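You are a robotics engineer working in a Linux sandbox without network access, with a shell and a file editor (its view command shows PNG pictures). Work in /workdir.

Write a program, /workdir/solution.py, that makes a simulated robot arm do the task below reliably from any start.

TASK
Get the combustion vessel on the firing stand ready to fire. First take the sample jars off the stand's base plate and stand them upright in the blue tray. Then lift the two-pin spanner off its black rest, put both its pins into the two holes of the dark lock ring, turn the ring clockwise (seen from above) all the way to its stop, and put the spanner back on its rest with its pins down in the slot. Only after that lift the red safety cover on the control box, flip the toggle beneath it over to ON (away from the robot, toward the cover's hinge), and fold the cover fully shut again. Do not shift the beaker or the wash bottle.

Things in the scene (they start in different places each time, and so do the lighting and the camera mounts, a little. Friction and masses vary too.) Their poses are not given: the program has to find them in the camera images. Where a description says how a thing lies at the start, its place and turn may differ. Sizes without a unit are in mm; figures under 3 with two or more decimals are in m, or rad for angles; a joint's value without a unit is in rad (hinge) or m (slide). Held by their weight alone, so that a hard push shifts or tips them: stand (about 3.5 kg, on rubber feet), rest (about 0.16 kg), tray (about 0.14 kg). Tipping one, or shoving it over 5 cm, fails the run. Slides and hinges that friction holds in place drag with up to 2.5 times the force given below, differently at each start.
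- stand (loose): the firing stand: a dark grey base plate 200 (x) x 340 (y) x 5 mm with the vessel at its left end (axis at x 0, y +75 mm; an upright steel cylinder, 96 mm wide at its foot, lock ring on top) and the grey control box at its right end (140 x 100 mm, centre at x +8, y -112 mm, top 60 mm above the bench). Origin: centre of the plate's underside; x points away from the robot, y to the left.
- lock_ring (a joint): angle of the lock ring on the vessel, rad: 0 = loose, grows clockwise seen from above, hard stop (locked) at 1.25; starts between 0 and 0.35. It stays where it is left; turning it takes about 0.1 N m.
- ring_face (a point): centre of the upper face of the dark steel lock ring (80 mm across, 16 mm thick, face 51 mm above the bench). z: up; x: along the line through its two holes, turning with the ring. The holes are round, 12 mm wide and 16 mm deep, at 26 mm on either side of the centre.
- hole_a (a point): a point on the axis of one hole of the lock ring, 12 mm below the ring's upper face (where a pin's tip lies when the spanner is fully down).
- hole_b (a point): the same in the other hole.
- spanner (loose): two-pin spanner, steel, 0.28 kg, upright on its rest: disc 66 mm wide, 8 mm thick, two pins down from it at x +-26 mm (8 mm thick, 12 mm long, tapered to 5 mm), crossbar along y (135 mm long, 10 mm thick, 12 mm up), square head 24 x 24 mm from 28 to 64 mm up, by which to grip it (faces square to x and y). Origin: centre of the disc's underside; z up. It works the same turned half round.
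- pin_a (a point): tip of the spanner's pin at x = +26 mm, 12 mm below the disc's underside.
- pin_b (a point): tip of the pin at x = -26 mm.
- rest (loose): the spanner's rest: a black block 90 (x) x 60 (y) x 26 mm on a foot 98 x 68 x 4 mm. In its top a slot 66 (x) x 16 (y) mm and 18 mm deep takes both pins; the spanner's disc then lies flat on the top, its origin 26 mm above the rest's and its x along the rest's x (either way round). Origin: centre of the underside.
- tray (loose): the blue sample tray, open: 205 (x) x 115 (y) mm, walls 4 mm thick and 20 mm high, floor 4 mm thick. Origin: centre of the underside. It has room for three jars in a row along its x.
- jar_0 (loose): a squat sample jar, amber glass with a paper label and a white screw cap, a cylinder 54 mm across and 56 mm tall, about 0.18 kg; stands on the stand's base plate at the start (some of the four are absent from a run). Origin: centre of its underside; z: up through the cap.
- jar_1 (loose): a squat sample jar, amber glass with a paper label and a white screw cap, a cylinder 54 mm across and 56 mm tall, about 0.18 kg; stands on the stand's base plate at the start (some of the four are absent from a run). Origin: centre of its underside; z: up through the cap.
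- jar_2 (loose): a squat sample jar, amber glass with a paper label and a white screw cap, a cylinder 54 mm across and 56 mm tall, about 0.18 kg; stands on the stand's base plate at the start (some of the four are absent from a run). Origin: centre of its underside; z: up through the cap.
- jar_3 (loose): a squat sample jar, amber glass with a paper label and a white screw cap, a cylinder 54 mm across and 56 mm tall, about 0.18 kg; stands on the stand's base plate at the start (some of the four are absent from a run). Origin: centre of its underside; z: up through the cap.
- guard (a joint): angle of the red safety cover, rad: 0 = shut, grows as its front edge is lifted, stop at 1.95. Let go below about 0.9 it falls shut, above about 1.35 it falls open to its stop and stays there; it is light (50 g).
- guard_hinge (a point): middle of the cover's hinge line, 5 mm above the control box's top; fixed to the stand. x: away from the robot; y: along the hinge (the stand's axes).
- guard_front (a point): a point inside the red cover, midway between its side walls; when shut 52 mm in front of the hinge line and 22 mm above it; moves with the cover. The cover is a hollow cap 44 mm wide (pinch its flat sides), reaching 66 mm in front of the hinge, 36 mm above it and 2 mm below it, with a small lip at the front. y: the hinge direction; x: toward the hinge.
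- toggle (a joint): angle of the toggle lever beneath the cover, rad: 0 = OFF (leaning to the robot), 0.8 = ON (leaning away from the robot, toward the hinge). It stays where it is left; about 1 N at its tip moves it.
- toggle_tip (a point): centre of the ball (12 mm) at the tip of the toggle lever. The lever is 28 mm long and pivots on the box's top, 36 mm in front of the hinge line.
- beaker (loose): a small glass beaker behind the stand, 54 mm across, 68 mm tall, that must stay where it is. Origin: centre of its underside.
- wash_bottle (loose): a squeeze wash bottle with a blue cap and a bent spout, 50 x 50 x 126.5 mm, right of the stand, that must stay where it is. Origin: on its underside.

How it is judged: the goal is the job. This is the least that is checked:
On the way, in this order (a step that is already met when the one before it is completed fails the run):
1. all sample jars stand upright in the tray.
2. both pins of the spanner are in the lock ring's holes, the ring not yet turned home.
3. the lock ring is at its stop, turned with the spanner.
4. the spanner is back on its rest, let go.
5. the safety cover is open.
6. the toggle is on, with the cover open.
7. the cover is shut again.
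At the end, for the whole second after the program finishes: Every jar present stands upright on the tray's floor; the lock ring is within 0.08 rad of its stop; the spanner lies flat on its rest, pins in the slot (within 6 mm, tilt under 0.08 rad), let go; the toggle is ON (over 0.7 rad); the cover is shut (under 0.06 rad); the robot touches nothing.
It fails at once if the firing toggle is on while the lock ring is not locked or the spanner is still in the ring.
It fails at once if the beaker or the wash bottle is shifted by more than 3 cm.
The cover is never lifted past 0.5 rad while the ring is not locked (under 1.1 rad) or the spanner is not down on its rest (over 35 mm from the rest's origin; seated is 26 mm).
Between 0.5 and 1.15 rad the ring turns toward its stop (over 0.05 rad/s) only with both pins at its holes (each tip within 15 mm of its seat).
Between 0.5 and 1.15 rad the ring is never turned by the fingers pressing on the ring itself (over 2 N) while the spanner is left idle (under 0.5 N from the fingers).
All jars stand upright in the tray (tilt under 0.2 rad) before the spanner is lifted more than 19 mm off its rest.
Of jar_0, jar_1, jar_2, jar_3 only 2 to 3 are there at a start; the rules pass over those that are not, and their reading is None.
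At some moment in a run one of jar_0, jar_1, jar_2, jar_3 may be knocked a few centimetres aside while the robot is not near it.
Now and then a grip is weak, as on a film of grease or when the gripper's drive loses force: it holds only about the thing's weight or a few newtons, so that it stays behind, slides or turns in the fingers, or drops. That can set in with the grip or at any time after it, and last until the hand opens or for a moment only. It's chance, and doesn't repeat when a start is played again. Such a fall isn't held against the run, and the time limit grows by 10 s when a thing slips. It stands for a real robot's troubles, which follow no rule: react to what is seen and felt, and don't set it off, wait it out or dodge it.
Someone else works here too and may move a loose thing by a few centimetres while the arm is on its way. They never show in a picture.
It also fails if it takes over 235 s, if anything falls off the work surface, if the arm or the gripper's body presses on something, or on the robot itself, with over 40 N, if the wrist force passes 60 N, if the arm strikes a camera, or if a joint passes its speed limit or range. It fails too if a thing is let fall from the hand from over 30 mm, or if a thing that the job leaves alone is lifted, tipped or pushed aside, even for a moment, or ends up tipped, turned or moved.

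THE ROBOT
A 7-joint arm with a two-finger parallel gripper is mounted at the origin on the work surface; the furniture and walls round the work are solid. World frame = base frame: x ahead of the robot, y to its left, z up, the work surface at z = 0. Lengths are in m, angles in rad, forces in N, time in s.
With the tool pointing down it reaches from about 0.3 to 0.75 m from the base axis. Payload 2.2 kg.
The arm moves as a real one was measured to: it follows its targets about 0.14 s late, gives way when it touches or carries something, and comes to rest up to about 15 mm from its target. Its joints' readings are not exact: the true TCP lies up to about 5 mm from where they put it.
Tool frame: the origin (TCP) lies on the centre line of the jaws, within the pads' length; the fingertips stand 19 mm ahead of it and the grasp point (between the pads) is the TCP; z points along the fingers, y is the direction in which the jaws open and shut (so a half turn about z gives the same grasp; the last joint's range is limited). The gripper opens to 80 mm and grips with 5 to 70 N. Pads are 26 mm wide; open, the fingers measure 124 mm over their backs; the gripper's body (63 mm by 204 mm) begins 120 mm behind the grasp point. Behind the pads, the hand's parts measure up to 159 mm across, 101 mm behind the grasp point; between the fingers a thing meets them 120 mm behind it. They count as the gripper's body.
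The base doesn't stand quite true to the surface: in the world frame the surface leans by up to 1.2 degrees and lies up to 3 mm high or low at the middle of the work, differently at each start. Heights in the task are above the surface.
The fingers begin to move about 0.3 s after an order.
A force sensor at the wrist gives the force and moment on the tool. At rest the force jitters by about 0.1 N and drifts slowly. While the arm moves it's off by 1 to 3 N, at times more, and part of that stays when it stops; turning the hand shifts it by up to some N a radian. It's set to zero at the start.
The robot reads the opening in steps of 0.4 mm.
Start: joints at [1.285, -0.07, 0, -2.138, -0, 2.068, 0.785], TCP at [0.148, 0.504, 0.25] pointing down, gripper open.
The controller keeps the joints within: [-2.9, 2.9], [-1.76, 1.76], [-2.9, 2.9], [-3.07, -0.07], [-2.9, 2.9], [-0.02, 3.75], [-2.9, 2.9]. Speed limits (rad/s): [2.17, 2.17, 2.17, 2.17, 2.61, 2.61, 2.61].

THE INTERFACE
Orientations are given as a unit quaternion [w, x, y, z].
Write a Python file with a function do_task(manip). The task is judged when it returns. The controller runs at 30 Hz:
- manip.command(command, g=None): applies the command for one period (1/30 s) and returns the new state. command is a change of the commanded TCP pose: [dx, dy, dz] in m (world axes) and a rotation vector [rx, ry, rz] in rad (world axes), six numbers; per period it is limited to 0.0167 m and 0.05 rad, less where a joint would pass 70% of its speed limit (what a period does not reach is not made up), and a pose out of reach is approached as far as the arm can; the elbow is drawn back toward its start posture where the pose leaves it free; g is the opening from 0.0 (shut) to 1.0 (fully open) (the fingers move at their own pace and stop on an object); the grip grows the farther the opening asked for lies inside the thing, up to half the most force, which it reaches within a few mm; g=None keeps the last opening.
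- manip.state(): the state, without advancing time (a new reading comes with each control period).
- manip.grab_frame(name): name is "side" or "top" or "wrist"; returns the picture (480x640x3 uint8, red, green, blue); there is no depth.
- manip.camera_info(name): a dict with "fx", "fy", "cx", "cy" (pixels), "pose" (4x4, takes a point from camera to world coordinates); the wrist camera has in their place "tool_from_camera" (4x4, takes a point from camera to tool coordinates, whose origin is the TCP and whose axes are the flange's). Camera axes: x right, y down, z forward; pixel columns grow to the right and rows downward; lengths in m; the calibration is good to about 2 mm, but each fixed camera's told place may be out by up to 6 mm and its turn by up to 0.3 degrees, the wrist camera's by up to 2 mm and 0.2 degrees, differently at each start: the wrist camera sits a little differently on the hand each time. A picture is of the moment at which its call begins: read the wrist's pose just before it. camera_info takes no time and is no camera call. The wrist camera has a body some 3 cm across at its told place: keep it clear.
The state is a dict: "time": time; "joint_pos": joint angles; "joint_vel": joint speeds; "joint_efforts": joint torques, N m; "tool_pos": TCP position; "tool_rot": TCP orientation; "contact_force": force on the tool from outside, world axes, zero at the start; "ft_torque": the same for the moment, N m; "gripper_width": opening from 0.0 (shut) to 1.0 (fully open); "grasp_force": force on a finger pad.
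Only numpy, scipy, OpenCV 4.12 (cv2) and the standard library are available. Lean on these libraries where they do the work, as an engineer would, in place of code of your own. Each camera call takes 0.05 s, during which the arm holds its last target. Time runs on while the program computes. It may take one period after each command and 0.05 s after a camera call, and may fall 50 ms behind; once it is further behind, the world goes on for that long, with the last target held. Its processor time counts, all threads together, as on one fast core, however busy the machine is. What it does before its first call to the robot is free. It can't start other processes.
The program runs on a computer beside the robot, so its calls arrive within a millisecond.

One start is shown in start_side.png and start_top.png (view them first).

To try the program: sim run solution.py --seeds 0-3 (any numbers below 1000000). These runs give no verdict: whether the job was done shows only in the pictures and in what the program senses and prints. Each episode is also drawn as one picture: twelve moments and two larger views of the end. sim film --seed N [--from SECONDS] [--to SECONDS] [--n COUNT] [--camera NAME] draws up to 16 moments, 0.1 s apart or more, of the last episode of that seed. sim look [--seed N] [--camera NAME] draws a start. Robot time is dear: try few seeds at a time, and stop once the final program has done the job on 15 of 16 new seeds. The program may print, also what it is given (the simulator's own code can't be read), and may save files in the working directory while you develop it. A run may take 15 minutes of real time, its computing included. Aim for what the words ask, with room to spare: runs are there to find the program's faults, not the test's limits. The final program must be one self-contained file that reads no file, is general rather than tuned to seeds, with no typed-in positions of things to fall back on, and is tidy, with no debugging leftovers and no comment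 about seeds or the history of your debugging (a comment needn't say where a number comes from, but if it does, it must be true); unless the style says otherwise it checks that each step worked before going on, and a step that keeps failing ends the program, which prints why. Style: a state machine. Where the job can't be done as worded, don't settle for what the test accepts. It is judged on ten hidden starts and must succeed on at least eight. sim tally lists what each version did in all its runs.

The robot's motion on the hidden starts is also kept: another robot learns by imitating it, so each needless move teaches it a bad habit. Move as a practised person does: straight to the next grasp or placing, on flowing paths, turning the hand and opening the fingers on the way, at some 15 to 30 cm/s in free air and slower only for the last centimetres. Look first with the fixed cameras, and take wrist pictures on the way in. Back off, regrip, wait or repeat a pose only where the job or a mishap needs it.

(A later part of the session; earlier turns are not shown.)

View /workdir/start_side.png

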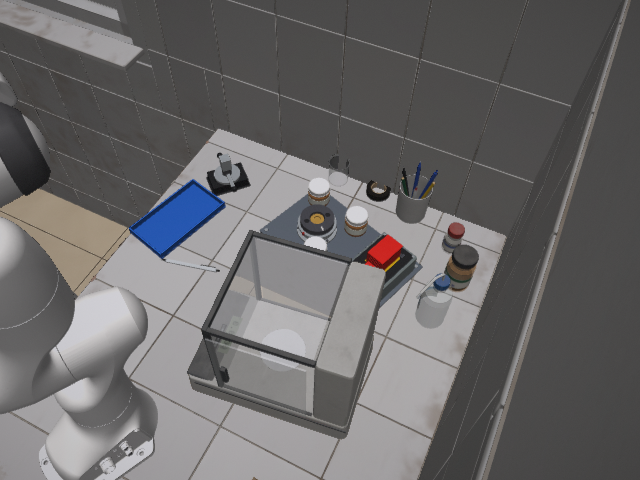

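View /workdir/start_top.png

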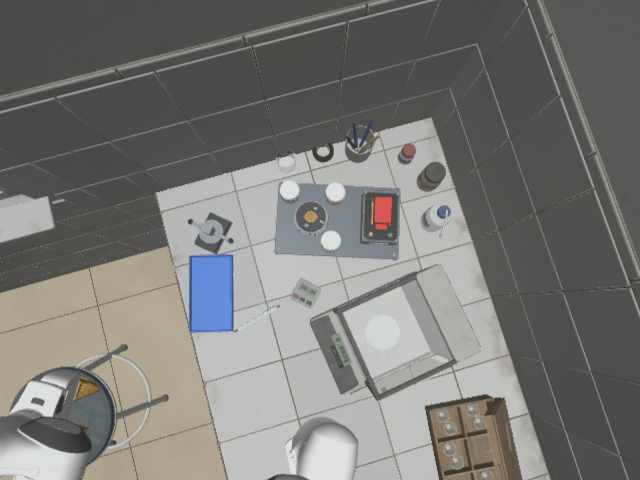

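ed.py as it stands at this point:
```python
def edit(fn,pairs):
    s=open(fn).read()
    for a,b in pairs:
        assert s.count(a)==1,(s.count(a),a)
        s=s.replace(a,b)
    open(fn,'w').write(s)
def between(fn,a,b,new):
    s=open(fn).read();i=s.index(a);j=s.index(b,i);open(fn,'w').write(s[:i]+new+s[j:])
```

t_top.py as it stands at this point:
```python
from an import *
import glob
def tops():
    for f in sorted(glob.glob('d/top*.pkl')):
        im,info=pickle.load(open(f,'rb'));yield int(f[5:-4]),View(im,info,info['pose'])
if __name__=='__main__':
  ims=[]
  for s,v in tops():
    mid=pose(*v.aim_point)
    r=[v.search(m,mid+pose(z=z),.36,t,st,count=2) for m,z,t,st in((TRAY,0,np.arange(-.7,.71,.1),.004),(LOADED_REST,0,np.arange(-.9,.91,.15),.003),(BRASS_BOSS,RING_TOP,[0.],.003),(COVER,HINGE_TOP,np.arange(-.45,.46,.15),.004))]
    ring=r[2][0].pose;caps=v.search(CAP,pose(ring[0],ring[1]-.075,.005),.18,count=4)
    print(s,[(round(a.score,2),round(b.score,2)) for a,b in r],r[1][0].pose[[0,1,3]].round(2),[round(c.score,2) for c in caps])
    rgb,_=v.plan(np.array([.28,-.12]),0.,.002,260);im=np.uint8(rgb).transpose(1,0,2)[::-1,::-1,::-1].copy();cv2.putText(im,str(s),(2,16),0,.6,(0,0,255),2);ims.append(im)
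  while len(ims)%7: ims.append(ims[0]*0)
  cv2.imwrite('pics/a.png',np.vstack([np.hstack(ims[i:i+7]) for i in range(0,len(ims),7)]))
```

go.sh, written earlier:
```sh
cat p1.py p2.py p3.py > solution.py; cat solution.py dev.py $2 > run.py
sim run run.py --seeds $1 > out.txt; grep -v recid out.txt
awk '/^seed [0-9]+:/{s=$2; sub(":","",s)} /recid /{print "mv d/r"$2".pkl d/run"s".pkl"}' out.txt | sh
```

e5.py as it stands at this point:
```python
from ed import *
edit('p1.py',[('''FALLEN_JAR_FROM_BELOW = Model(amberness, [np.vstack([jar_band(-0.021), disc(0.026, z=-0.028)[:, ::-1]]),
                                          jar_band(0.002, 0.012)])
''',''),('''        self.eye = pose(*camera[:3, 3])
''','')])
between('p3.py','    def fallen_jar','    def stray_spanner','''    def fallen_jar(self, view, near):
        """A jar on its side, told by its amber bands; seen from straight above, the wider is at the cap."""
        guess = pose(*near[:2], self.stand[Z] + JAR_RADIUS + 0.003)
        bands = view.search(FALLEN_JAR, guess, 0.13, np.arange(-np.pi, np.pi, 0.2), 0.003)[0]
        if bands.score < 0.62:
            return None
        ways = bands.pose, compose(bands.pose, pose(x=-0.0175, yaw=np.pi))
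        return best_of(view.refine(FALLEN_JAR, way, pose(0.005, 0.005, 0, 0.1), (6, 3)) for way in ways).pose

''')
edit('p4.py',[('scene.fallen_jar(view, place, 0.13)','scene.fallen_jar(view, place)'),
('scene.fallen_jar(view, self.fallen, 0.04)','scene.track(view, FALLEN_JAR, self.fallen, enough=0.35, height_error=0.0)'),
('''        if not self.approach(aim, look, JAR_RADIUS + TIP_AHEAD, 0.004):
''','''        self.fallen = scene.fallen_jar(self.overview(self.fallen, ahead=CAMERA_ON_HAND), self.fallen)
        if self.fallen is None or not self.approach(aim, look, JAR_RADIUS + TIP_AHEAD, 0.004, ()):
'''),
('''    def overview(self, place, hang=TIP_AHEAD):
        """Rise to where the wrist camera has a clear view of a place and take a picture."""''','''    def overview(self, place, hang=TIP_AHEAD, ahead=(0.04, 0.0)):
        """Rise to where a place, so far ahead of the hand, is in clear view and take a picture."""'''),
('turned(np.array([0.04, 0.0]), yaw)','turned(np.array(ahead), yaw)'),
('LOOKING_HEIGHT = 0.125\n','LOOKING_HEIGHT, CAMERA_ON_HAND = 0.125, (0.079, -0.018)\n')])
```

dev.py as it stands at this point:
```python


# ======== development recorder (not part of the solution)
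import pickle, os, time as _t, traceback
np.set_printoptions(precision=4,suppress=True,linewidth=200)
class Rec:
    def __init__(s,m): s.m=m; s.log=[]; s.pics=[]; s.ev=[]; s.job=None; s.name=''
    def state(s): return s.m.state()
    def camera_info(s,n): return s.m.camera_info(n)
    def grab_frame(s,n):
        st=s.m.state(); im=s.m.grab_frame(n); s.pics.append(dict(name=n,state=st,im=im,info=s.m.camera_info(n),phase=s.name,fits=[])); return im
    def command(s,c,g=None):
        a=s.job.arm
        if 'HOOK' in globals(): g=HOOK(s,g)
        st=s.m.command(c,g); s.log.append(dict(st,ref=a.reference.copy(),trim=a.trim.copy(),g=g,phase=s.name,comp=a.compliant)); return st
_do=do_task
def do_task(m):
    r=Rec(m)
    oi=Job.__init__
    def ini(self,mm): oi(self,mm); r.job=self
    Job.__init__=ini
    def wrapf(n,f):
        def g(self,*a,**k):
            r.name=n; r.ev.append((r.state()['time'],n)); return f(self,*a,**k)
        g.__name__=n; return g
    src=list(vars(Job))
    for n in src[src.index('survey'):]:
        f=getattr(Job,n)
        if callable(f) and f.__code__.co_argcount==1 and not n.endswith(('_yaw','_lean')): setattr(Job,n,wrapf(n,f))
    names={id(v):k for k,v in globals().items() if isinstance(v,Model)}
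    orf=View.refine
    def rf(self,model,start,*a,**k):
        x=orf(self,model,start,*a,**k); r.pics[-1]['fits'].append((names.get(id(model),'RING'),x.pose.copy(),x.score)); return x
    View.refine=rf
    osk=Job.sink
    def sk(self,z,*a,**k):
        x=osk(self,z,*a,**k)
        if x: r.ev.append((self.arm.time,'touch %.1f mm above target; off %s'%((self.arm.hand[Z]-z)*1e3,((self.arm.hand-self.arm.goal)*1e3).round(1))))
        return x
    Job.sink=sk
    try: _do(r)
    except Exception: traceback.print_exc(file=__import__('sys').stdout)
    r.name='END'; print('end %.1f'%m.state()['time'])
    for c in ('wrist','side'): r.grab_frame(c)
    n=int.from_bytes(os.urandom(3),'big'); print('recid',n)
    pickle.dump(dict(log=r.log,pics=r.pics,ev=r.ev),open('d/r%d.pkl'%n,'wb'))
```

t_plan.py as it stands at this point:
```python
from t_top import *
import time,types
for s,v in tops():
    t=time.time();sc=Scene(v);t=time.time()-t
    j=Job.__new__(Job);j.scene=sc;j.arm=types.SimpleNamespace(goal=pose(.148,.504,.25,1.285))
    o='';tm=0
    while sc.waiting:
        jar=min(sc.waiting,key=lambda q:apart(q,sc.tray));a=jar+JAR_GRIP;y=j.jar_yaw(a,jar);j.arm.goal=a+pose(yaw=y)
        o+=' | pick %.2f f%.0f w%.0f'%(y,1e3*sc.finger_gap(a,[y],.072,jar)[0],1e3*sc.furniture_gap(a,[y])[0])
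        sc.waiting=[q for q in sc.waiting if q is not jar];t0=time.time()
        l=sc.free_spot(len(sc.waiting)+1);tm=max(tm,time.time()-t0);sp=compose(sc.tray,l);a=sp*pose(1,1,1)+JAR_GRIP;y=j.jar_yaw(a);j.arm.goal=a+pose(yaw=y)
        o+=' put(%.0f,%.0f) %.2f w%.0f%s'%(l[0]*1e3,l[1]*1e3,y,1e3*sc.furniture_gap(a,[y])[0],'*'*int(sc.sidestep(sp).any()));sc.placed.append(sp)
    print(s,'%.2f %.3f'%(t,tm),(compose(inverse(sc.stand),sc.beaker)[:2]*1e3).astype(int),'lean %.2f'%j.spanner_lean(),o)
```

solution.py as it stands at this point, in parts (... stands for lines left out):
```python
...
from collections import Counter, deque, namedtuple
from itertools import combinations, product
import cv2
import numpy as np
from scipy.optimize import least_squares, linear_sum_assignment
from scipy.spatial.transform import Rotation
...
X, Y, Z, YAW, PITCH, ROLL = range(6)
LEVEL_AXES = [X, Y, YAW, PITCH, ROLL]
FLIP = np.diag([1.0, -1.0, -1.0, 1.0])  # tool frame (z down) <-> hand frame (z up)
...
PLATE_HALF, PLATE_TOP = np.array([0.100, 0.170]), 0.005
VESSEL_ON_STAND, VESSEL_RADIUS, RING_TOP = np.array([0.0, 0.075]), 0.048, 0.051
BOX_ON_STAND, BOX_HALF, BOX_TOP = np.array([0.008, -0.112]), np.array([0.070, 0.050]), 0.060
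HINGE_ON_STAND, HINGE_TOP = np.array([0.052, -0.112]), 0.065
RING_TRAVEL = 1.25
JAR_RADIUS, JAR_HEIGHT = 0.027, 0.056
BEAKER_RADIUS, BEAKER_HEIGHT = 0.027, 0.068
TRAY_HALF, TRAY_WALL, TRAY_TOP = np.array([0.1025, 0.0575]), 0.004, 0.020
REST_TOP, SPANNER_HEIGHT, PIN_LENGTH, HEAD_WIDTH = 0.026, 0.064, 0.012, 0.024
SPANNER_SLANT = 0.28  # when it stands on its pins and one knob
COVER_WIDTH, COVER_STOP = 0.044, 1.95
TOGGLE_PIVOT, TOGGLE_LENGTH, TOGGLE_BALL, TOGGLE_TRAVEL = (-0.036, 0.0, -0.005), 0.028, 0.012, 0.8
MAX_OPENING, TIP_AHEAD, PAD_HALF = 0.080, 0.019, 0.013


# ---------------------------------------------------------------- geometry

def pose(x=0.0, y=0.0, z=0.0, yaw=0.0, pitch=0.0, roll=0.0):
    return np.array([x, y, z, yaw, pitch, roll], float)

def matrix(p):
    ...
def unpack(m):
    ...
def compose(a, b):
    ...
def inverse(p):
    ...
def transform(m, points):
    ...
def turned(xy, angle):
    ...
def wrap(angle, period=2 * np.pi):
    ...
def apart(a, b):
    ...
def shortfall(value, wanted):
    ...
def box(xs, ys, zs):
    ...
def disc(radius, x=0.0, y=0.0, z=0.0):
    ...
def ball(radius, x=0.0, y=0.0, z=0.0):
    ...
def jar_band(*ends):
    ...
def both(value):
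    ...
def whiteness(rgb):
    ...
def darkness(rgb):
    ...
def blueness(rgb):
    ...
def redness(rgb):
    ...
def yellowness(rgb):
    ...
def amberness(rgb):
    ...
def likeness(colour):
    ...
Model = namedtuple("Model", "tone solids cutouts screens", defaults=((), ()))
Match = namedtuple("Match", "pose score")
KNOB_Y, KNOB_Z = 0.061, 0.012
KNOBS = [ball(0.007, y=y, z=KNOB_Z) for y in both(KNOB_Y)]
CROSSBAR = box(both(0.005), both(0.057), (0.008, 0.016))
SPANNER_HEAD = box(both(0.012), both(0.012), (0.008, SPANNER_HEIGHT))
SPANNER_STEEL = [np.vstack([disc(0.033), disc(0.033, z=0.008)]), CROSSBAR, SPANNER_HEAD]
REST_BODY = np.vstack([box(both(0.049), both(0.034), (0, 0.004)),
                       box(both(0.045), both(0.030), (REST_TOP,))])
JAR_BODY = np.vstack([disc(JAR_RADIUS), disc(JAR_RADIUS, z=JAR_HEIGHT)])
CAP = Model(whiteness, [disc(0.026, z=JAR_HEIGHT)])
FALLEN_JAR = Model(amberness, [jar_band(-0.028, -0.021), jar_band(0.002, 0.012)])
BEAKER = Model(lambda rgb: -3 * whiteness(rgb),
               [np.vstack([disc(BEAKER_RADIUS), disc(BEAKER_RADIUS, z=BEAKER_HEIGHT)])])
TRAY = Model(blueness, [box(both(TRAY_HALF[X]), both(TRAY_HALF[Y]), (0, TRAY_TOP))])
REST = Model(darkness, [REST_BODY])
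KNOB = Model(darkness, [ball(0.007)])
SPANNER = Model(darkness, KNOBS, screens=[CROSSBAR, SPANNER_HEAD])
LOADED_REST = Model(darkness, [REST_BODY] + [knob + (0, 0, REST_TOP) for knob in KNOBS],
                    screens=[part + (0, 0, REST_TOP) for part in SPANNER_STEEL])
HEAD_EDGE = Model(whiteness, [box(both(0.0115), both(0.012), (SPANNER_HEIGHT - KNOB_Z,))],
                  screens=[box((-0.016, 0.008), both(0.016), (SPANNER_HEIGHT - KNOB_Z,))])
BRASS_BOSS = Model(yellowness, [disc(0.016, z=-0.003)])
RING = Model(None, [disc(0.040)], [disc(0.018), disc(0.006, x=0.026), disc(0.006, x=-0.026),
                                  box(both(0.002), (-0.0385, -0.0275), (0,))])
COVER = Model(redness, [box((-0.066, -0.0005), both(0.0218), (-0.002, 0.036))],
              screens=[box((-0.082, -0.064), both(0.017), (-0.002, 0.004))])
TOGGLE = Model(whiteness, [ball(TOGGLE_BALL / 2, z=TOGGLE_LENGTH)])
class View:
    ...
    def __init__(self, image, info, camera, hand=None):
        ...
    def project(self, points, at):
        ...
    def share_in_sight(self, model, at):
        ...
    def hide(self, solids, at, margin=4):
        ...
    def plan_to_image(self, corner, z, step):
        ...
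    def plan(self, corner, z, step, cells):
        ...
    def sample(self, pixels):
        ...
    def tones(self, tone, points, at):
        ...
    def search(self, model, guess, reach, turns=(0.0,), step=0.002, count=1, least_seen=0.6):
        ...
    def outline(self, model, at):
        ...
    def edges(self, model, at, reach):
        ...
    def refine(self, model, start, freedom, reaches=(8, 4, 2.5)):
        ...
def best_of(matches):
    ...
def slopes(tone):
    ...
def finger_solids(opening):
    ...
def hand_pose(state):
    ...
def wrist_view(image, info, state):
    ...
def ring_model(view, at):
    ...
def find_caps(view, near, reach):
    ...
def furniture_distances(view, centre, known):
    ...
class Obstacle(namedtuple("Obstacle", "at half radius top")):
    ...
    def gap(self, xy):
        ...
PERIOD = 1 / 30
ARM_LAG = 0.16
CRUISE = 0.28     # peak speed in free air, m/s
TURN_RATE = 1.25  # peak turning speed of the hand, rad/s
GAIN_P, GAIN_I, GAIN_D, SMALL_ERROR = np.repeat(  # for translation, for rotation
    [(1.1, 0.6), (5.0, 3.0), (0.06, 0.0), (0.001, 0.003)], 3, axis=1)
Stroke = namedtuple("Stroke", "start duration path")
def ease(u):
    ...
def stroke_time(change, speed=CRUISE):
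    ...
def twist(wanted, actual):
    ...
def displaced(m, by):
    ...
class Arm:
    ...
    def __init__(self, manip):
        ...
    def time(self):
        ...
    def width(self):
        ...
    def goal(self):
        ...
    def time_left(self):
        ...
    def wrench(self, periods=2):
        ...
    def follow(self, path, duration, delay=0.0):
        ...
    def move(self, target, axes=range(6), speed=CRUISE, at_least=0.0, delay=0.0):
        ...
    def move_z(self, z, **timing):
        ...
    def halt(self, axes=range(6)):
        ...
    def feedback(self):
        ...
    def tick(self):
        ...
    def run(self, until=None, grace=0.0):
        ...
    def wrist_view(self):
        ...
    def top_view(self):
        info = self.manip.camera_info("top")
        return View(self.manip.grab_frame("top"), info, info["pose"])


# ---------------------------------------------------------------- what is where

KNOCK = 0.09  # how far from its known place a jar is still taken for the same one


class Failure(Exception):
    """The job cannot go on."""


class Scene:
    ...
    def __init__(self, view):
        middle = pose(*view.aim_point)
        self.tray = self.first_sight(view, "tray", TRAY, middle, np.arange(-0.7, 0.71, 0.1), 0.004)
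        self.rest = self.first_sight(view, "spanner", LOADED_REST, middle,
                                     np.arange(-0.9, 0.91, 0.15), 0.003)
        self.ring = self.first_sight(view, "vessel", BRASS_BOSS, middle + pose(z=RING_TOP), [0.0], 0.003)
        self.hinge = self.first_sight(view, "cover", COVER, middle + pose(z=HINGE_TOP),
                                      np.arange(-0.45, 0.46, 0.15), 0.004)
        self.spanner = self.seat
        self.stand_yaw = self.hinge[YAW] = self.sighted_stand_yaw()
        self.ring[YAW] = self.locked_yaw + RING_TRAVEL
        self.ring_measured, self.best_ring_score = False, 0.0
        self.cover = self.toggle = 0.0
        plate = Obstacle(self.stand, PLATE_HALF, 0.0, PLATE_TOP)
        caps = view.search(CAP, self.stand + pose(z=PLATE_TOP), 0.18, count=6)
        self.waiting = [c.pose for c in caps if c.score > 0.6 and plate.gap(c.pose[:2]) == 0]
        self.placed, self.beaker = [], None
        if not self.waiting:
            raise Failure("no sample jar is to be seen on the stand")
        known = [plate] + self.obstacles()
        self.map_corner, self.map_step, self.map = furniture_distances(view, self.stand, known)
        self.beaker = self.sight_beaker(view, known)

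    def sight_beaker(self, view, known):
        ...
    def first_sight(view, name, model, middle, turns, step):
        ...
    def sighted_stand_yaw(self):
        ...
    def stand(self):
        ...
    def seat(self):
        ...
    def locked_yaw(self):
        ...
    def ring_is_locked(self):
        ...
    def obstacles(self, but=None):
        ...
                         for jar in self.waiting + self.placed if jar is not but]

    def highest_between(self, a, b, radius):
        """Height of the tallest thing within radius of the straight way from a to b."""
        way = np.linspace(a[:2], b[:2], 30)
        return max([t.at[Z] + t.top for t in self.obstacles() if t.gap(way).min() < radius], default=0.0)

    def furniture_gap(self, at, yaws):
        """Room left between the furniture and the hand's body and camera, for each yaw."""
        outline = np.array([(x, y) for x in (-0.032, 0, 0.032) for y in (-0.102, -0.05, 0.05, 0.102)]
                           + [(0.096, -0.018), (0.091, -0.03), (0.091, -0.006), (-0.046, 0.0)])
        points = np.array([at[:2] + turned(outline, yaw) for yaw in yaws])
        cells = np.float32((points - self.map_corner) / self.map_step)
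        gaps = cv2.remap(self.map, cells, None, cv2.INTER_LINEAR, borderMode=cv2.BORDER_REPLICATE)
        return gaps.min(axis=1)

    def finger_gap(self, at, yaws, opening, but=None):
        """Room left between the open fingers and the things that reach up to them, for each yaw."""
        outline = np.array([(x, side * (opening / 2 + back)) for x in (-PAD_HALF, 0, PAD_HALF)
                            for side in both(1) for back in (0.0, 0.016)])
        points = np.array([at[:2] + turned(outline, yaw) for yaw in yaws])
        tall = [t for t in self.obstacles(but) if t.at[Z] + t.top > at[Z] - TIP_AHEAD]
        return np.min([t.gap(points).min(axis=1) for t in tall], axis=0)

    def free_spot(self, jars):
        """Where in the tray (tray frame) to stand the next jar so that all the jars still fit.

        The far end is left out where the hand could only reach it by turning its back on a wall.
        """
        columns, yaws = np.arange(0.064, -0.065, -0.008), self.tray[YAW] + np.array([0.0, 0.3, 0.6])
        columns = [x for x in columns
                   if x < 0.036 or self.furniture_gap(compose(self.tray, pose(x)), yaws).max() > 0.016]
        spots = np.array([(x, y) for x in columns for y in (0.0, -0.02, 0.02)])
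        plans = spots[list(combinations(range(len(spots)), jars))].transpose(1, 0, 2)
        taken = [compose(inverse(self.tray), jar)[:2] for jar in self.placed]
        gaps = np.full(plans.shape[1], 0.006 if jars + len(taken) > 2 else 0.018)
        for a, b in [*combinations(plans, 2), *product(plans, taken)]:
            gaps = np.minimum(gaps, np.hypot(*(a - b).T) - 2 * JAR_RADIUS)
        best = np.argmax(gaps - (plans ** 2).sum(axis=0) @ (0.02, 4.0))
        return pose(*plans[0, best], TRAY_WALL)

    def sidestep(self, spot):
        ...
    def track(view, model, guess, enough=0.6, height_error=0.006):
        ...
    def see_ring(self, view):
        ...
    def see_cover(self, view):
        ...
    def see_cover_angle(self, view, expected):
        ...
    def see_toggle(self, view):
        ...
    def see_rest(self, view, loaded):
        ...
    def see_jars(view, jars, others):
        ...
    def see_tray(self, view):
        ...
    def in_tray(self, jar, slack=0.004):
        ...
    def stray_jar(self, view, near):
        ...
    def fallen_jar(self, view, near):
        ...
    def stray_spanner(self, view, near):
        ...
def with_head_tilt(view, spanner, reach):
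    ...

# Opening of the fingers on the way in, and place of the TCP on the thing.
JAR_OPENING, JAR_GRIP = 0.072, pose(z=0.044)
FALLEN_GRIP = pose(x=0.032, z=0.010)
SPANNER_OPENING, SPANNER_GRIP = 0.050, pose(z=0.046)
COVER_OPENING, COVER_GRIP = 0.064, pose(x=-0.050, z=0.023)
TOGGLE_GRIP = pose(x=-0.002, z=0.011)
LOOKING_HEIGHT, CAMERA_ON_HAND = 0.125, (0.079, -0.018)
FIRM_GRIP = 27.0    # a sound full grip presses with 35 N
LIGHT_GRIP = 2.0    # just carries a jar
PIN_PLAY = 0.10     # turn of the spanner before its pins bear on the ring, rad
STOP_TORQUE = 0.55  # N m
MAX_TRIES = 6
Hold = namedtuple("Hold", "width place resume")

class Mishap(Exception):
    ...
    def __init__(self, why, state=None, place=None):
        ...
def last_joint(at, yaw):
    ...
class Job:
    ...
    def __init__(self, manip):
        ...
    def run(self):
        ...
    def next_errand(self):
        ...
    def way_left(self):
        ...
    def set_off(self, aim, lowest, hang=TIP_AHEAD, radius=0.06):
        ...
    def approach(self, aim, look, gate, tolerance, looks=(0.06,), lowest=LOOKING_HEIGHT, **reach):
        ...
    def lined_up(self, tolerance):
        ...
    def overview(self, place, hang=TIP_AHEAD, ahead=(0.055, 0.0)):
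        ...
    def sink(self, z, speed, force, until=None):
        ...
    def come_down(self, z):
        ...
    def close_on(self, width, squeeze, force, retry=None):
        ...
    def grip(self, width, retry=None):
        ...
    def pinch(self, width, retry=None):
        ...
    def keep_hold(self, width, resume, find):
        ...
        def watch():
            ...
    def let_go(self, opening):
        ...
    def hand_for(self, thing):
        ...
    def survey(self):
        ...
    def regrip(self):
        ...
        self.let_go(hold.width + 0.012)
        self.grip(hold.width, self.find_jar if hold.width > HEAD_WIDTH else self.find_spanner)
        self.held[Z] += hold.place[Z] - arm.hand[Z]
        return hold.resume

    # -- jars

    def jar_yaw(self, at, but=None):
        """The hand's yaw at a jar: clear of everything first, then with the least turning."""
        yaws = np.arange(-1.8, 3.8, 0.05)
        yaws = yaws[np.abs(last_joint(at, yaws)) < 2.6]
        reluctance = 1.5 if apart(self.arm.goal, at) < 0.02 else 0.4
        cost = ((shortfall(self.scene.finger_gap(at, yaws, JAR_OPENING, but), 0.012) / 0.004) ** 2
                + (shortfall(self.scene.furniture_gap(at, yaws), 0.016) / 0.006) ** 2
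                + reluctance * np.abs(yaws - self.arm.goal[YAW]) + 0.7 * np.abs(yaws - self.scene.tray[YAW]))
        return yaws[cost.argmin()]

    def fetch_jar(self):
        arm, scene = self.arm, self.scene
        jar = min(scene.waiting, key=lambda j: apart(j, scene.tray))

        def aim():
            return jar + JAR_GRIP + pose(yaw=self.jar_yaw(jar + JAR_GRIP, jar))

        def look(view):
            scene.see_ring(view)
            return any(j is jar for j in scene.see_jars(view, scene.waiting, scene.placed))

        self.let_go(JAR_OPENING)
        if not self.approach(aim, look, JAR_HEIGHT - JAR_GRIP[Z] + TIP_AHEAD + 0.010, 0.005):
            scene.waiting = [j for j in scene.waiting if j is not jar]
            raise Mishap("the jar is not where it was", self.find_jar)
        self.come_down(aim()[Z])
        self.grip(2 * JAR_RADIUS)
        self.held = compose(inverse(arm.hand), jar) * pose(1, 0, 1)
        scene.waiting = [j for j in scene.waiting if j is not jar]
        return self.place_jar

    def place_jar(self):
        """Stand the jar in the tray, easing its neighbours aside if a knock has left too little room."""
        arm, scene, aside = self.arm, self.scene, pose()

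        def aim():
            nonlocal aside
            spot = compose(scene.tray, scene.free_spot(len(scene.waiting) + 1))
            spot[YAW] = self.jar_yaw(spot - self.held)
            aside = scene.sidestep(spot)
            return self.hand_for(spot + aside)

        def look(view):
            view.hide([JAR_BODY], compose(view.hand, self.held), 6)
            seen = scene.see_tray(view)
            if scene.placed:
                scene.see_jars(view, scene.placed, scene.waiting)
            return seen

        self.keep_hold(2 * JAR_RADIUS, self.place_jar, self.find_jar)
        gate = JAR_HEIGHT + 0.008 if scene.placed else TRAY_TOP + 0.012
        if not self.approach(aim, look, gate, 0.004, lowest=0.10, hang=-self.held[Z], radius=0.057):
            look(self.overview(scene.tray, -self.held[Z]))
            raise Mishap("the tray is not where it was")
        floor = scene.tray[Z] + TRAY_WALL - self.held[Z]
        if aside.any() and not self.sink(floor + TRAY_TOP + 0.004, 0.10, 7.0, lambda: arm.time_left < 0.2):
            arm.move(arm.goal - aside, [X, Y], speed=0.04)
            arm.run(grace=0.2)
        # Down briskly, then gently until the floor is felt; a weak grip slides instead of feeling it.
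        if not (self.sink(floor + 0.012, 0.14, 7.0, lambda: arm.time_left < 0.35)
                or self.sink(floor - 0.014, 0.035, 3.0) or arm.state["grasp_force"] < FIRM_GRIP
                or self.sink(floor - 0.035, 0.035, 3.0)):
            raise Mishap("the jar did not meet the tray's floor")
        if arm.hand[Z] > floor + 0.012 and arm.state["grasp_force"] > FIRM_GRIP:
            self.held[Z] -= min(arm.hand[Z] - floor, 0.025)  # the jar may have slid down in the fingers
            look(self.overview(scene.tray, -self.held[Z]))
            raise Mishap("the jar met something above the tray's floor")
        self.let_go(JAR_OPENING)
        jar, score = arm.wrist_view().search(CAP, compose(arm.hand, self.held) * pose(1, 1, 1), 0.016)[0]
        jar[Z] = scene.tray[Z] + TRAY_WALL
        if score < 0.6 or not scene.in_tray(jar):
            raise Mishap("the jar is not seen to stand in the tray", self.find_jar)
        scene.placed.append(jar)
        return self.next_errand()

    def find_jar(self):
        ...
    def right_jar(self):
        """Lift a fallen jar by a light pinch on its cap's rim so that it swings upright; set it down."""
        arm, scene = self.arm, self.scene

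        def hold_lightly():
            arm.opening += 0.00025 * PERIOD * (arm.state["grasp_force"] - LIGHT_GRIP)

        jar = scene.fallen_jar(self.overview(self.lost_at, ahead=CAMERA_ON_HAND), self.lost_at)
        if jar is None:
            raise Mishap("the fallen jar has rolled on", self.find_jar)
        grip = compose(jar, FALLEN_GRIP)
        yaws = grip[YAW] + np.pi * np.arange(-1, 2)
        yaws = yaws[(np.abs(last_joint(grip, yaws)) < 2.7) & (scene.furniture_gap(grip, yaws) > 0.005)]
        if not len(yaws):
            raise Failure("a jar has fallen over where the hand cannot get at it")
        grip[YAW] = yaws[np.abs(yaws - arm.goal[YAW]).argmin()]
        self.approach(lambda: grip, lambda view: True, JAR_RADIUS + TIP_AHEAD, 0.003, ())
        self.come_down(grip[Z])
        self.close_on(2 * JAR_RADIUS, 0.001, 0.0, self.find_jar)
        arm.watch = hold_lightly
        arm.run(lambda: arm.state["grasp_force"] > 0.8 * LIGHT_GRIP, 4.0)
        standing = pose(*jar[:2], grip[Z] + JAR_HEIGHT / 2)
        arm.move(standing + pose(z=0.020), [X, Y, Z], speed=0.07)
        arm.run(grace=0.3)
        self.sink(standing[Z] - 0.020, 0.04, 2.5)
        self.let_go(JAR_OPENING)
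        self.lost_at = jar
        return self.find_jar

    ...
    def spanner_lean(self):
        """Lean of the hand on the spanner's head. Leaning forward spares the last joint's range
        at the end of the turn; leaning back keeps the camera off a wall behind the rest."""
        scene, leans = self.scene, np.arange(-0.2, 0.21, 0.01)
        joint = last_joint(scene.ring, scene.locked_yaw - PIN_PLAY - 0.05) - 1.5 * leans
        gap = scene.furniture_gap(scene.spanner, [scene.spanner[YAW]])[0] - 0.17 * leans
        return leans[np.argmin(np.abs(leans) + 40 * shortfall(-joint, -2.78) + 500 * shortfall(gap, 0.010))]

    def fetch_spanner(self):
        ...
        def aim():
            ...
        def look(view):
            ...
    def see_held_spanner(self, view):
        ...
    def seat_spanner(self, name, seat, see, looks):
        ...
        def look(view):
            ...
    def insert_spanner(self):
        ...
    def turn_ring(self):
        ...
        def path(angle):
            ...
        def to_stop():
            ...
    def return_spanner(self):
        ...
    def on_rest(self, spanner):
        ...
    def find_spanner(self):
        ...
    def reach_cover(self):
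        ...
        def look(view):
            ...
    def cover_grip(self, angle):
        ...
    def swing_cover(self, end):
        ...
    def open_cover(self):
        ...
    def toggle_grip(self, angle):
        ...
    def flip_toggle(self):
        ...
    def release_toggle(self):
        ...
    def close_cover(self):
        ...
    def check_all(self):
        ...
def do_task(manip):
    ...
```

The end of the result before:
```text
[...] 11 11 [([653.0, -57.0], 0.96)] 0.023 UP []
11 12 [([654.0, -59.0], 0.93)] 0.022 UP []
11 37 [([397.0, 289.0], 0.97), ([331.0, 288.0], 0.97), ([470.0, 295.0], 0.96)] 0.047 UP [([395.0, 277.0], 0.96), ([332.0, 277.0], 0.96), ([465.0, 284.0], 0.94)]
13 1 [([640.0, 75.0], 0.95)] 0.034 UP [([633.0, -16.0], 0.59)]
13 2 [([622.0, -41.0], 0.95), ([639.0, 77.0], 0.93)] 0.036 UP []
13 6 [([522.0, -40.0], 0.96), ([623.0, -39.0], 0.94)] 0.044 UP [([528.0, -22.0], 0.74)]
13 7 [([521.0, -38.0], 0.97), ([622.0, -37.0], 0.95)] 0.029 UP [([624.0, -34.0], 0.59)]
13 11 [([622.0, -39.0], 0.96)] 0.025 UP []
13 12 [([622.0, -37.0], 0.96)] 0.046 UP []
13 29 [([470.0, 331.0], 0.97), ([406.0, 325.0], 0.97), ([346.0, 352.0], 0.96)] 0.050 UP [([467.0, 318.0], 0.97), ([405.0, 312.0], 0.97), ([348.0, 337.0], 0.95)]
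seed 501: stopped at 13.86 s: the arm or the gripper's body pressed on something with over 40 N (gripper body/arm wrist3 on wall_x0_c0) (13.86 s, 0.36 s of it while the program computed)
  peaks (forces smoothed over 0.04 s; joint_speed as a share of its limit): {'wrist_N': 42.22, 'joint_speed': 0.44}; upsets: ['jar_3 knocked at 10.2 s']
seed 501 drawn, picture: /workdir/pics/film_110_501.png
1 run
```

```bash
cd /workdir && cat > e23.py <<'EOF'
from ed import *
between('p3.py','    def furniture_gap','    def finger_gap','''    def furniture_gap(self, hands):
        """Room left between the furniture and the hand, for each of an array of hand poses."""
        flat = hands.reshape(-1, 6)
        turns = Rotation.from_euler("ZYX", flat[:, 3:]).as_matrix()
        points = flat[:, None, :2] + HAND_OUTLINE @ turns[:, :2].transpose(0, 2, 1)
        cells = np.float32((points - self.map_corner) / self.map_step)
        gaps = cv2.remap(self.map, cells, None, cv2.INTER_LINEAR, borderMode=cv2.BORDER_REPLICATE)
        return gaps.min(axis=1).reshape(hands.shape[:-1])

''')
edit('p3.py',[('''        columns, yaws = np.arange(0.064, -0.065, -0.008), self.tray[YAW] + np.array([0.0, 0.3, 0.6])
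        columns = [x for x in columns
                   if x < 0.036 or self.furniture_gap(compose(self.tray, pose(x)), yaws).max() > 0.016]
''','''        turns = np.outer([0.0, 0.3, 0.6], pose(yaw=1))
        columns = [x for x in np.arange(0.064, -0.065, -0.008)
                   if x < 0.036 or self.furniture_gap(compose(self.tray, pose(x)) + turns).max() > 0.016]
'''),
('The far end is left out where the hand could only reach it by turning its back on a wall.','The far end is left out where it would bring the hand too close to a wall.'),
('''c.pose for c in caps if c.score > 0.6 and plate.gap(c.pose[:2]) == 0]''','''pose(*c.pose[:3]) for c in caps if c.score > 0.6 and plate.gap(c.pose[:2]) == 0]'''),
('''KNOCK = 0.09 ''','''HAND_OUTLINE = np.vstack([box(both(PAD_HALF), both(0.055), (0,)),                          # fingers
                          box(both(0.016), both(0.080), (0.100,)),                         # their mounts
                          box(both(0.032), (-0.102, -0.05, 0.05, 0.102), (0.120, 0.190)),  # body
                          disc(0.017, *CAMERA_ON_HAND, 0.155)[::6],                        # camera
                          disc(0.046, z=0.250)[::6]])                                      # wrist
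KNOCK = 0.09 ''')])
edit('p1.py',[('MAX_OPENING, TIP_AHEAD, PAD_HALF = 0.080, 0.019, 0.013\n','MAX_OPENING, TIP_AHEAD, PAD_HALF, CAMERA_ON_HAND = 0.080, 0.019, 0.013, (0.079, -0.018)\n')])
between('p4.py','    def jar_yaw','    def fetch_jar','''    def jar_stance(self, jar, leans):
        """The hand's pose at a jar: clear of everything first, then with least leaning and turning."""
        arm, scene, at = self.arm, self.scene, jar + JAR_GRIP
        yaws = np.arange(-1.5, 1.9, 0.05)
        yaws = yaws[np.abs(last_joint(at, yaws)) < 2.6]
        hands = np.array([[pose(*at[:3], yaw, lean) for yaw in yaws] for lean in leans])
        way_in = np.linspace(arm.reference, hands, 5)[2:]
        room = scene.furniture_gap(way_in).min(axis=0)
        if room.max() < 0.003:
            raise Failure("the hand cannot get at a jar's place without striking the furniture")
        reluctance = 1.5 if apart(arm.goal, at) < 0.02 else 0.4
        cost = ((shortfall(scene.finger_gap(at, yaws, JAR_OPENING, jar), 0.012) / 0.004) ** 2
                + (shortfall(room, 0.016) / 0.005) ** 2 + 1000 * (room < 0.003) - 8 * hands[..., PITCH]
                + reluctance * np.abs(yaws - arm.goal[YAW]) + 0.7 * np.abs(yaws - scene.tray[YAW]))
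        return hands.reshape(-1, 6)[cost.argmin()]

''')
edit('p4.py',[('LOOKING_HEIGHT, CAMERA_ON_HAND = 0.125, (0.079, -0.018)\n','LOOKING_HEIGHT = 0.125\n'),
('jar + JAR_GRIP + pose(yaw=self.jar_yaw(jar + JAR_GRIP, jar))','self.jar_stance(jar, (0.0, -0.15, -0.3, -0.45))'),
('''compose(inverse(arm.hand), jar) * pose(1, 0, 1)''','''compose(inverse(arm.hand), pose(*jar[:3], arm.hand[YAW])) * pose(1, 0, 1, pitch=1)'''),
('self.jar_yaw(spot - self.held)','self.jar_stance(spot, [-self.held[PITCH]])[YAW]'),
('floor = scene.tray[Z] + TRAY_WALL - self.held[Z]','floor = self.hand_for(scene.tray)[Z] + TRAY_WALL'),
('''        yaws = grip[YAW] + np.pi * np.arange(-1, 2)
        yaws = yaws[(np.abs(last_joint(grip, yaws)) < 2.7) & (scene.furniture_gap(grip, yaws) > 0.005)]
        if not len(yaws):
            raise Failure("a jar has fallen over where the hand cannot get at it")
        grip[YAW] = yaws[np.abs(yaws - arm.goal[YAW]).argmin()]
''','''        grips = grip + np.outer(np.pi * np.arange(-1, 2), pose(yaw=1))
        room = scene.furniture_gap(np.linspace(arm.goal, grips, 8)).min(axis=0)
        grips = grips[(np.abs(last_joint(grip, grips[:, YAW])) < 2.7) & (room > 0.005)]
        if not len(grips):
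            raise Failure("a jar has fallen over where the hand cannot get at it")
        grip = grips[np.abs(grips[:, YAW] - arm.goal[YAW]).argmin()]
'''),
('scene.furniture_gap(scene.spanner, [scene.spanner[YAW]])[0] - 0.17 * leans','scene.furniture_gap(scene.spanner + np.outer(leans, pose(pitch=1)))')])
edit('dev.py',[("'_yaw','_lean'","'_lean',")])
EOF
python3 e23.py; cat p1.py p2.py p3.py p4.py > solution.py
cat > t_plan.py <<'EOF'
from t_top import *
import time,types
for s,v in tops():
    sc=Scene(v)
    j=Job.__new__(Job);j.scene=sc;h=pose(.148,.504,.25,1.285);j.arm=types.SimpleNamespace(goal=h,reference=h)
    o='';tm=0
    while sc.waiting:
        jar=min(sc.waiting,key=lambda q:apart(q,sc.tray));t0=time.time();a=j.jar_stance(jar,(0,-.15,-.3,-.45));tm=max(tm,time.time()-t0);j.arm.goal=j.arm.reference=a
        o+=' | pick %.2f %s f%.0f w%.0f'%(a[YAW],'LEAN%.2f'%a[PITCH] if a[PITCH] else '',1e3*sc.finger_gap(a,[a[YAW]],.072,jar)[0],1e3*sc.furniture_gap(a))
        sc.waiting=[q for q in sc.waiting if q is not jar]
        l=sc.free_spot(len(sc.waiting)+1);sp=compose(sc.tray,l);a=j.jar_stance(sp,[a[PITCH]]);j.arm.goal=j.arm.reference=a
        o+=' put(%.0f,%.0f) %.2f w%.0f%s'%(l[0]*1e3,l[1]*1e3,a[YAW],1e3*sc.furniture_gap(a),'*'*int(sc.sidestep(sp).any()));sc.placed.append(sp)
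    print(s,'%.3f'%tm,'lean %.2f'%j.spanner_lean(),o)
EOF
python3 t_plan.py; sh go.sh 501 hq.py;  python3 an.py 501 | grep -v -e TRAY -e KNOB -e RING -e CAP
```

View /workdir/pics/a.png

```text
100 0.007 lean 0.00  | pick -0.05  f13 w113 put(32,0) 0.85 w19 | pick -0.50  f11 w64 put(-40,0) -0.20 w18
200 0.006 lean 0.00  | pick 0.30  f12 w25 put(40,0) 0.00 w53 | pick 0.65  f12 w148 put(-32,0) 0.00 w52
201 0.008 lean 0.00  | pick -0.15  f13 w132 put(64,0) 0.10 w24 | pick 0.15  f12 w113 put(0,0) 0.10 w31 | pick -0.15  f13 w40 put(-64,0) 0.10 w45
202 0.004 lean 0.02  | pick -0.45  f11 w126 put(40,-20) 0.00 w23 | pick 0.05  f13 w37 put(-8,20) -0.10 w30 | pick 0.90  f13 w80 put(-64,0) 0.00 w53
203 0.004 lean 0.00  | pick 0.15  f14 w30 put(40,0) 0.00 w15 | pick 1.05  f13 w107 put(-32,0) 0.10 w18
204 0.004 lean 0.00  | pick 0.05  f13 w131 put(40,0) 0.05 w61 | pick 0.00  f13 w52 put(-32,0) 0.00 w123
205 0.004 lean 0.00  | pick -0.25  f12 w124 put(40,-20) 0.00 w24 | pick 0.30  f13 w31 put(-8,20) -0.10 w44 | pick -1.05  f11 w48 put(-64,0) 0.00 w68
206 0.005 lean 0.00  | pick -0.20  f12 w148 put(64,0) -0.05 w40 | pick 0.10  f10 w14 put(0,0) 0.00 w40 | pick 0.10  f13 w115 put(-64,0) 0.00 w46
207 0.005 lean 0.04  | pick -0.40  f13 w131 put(32,0) -0.90 w15 | pick 0.05  f20 w103 put(-40,0) 0.50 w20
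208 0.004 lean 0.00  | pick 0.00  f15 w40 put(32,0) 0.00 w21 | pick 0.35  f13 w116 put(-40,0) 0.00 w27
209 0.006 lean 0.00  | pick 0.00  f15 w38 put(56,0) 0.00 w16 | pick -0.35  f13 w90 put(0,-20) -0.05 w77 | pick 0.80  f13 w80 put(-64,0) 0.00 w63
210 0.006 lean 0.00  | pick 0.30  f13 w43 put(48,0) 0.10 w23 | pick 0.00  f13 w103 put(-8,-20) 0.05 w49 | pick -1.15  f11 w85 put(-64,0) 0.05 w35
211 0.006 lean 0.00  | pick -0.10  f12 w141 put(64,0) -0.05 w42 | pick 0.20 LEAN-0.15 f12 w26 put(0,0) 0.00 w79 | pick 0.35  f12 w144 put(-64,0) 0.00 w120
212 0.006 lean 0.00  | pick 0.25  f12 w52 put(40,0) 0.00 w59 | pick -1.20  f12 w83 put(-32,0) 0.00 w126
213 0.006 lean 0.00  | pick -0.30  f12 w121 put(64,0) 0.00 w21 | pick 0.10  f11 w93 put(0,0) 0.00 w81 | pick -0.45  f12 w82 put(-64,0) 0.00 w82
214 0.005 lean 0.00  | pick -0.15  f13 w86 put(40,0) 0.00 w83 | pick 0.40  f13 w72 put(-32,0) 0.05 w111
215 0.007 lean 0.00  | pick 0.00  f14 w40 put(40,0) 0.00 w61 | pick 1.15  f13 w100 put(-32,0) 0.00 w125
216 0.006 lean 0.00  | pick -0.05  f13 w144 put(40,0) -0.05 w60 | pick 0.30  f12 w149 put(-32,0) 0.00 w127
217 0.004 lean 0.00  | pick 0.20  f13 w29 put(40,0) 0.05 w36 | pick -0.20  f13 w76 put(-32,0) 0.00 w37
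218 0.004 lean 0.00  | pick -0.20  f12 w149 put(32,-20) 0.05 w24 | pick 0.05  f16 w102 put(-16,20) -1.00 w17 | pick -1.00  f13 w62 put(-64,-20) 0.20 w28
219 0.005 lean 0.00  | pick -0.15  f12 w123 put(32,-20) 0.05 w24 | pick -0.05  f13 w51 put(-16,20) -0.05 w60 | pick 0.20  f11 w111 put(-64,-20) 0.20 w101
220 0.004 lean 0.00  | pick 0.25  f12 w32 put(48,0) 0.10 w18 | pick 0.20  f13 w108 put(-8,-20) 0.10 w75 | pick -0.75  f11 w92 put(-64,0) 0.10 w83
221 0.004 lean 0.00  | pick 0.45  f12 w35 put(40,0) 0.00 w70 | pick 0.00  f13 w50 put(-32,0) 0.00 w136
222 0.004 lean 0.00  | pick 0.15  f13 w15 put(32,0) 0.05 w19 | pick 1.15  f13 w83 put(-40,0) 0.05 w52
223 0.004 lean 0.00  | pick 0.00  f14 w133 put(64,0) 0.00 w33 | pick 0.30  f12 w130 put(0,0) 0.05 w46 | pick -1.05  f13 w35 put(-64,0) 0.00 w51
224 0.004 lean 0.00  | pick -0.25  f12 w143 put(40,-20) 0.00 w21 | pick -0.25  f12 w58 put(-8,20) -0.10 w18 | pick 0.85  f12 w136 put(-64,0) 0.00 w41
225 0.005 lean 0.00  | pick -0.35  f13 w142 put(64,0) 0.00 w40 | pick 0.15  f11 w16 put(0,0) 0.05 w93 | pick -0.20  f12 w58 put(-64,0) 0.00 w151
226 0.004 lean 0.00  | pick 0.40  f13 w49 put(32,0) 0.05 w23 | pick -0.10  f11 w105 put(-40,0) 0.05 w51
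227 0.005 lean 0.00  | pick -0.30  f12 w153 put(40,0) -0.05 w22 | pick 1.10  f12 w102 put(-32,0) 0.00 w22
228 0.004 lean 0.00  | pick -0.20  f12 w113 put(64,0) 0.05 w45 | pick 0.10  f13 w89 put(0,0) 0.10 w108 | pick -0.75  f11 w74 put(-64,0) 0.05 w167
229 0.004 lean 0.00  | pick 0.30  f13 w21 put(32,-20) 0.05 w17 | pick 0.10  f11 w107 put(-16,20) -1.15 w17 | pick -0.90  f12 w68 put(-64,-20) 0.10 w14
230 0.004 lean 0.00  | pick -0.30  f12 w130 put(64,0) 0.05 w25 | pick 0.25  f12 w30 put(0,0) 0.10 w29 | pick 0.15  f12 w109 put(-64,0) 0.10 w69
231 0.004 lean 0.06  | pick 0.10  f21 w25 put(64,0) 0.10 w25 | pick 0.10  f20 w100 put(0,0) 0.10 w49 | pick 0.95  f12 w103 put(-64,0) 0.10 w60
232 0.004 lean 0.00  | pick 0.00  f13 w131 put(64,0) 0.00 w27 | pick 0.50  f13 w36 put(0,0) 0.05 w27 | pick -0.85  f13 w70 put(-64,0) 0.00 w56
233 0.004 lean 0.00  | pick 0.35  f13 w49 put(40,0) 0.00 w43 | pick 0.00  f14 w102 put(-32,0) 0.00 w43
234 0.004 lean 0.00  | pick -0.15  f12 w122 put(56,0) 0.00 w17 | pick 0.10  f11 w33 put(0,-20) 0.05 w73 | pick 1.15  f12 w112 put(-64,0) 0.05 w67
235 0.005 lean 0.00  | pick -0.25  f12 w145 put(40,0) 0.05 w68 | pick 0.05  f13 w19 put(-32,0) 0.05 w138
236 0.004 lean 0.00  | pick -0.10  f12 w141 put(48,0) 0.05 w21 | pick 0.20  f11 w16 put(-8,-20) 0.10 w75 | pick -0.10  f13 w49 put(-64,0) 0.05 w61
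237 0.005 lean 0.00  | pick -0.25  f11 w126 put(40,0) 0.00 w21 | pick -0.25  f11 w72 put(-32,0) 0.00 w31
238 0.004 lean 0.00  | pick 0.40  f13 w43 put(64,0) 0.10 w22 | pick 0.00  f13 w58 put(0,0) 0.05 w23 | pick -0.90  f12 w80 put(-64,0) 0.05 w41
239 0.005 lean 0.00  | pick 0.05  f11 w27 put(40,0) 0.10 w26 | pick -1.05  f11 w103 put(-32,0) 0.10 w31
seed 501: ran (32.16 s, 0.46 s of it while the program computed)
  peaks (forces smoothed over 0.04 s; joint_speed as a share of its limit): {'wrist_N': 9.51, 'joint_speed': 0.71}; upsets: ['jar_3 knocked at 10.2 s']
  printed:
    Stopped: test over
    end 30.7
seed 501 drawn, picture: /workdir/pics/film_111_501.png
1 run
0.00 survey
0.28 fetch_jar
5.27 place_jar
8.86 touch 7.4 mm above target; off [ 0.   0.   0.  -0.6  0.1 -0.9]
9.31 fetch_jar
13.24 place_jar
16.76 touch 21.7 mm above target; off [ 0.   0.   0.   0.2 -1.7  0.7]
17.21 fetch_jar
23.61 place_jar
30.24 touch 12.9 mm above target; off [  0.    0.    0.  -11.6  -2.3   1.2]
30.69 fetch_spanner
0 0.0 LOADED_REST [559.  288.9   0.  151.1   0.    0. ] 1.00
0 0.0 BRASS_BOSS [598.8  18.8  51.    0.    0.    0. ] 1.00
0 0.0 COVER [ 594.6 -175.8   65.  -302.4    0.     0. ] 1.00
```

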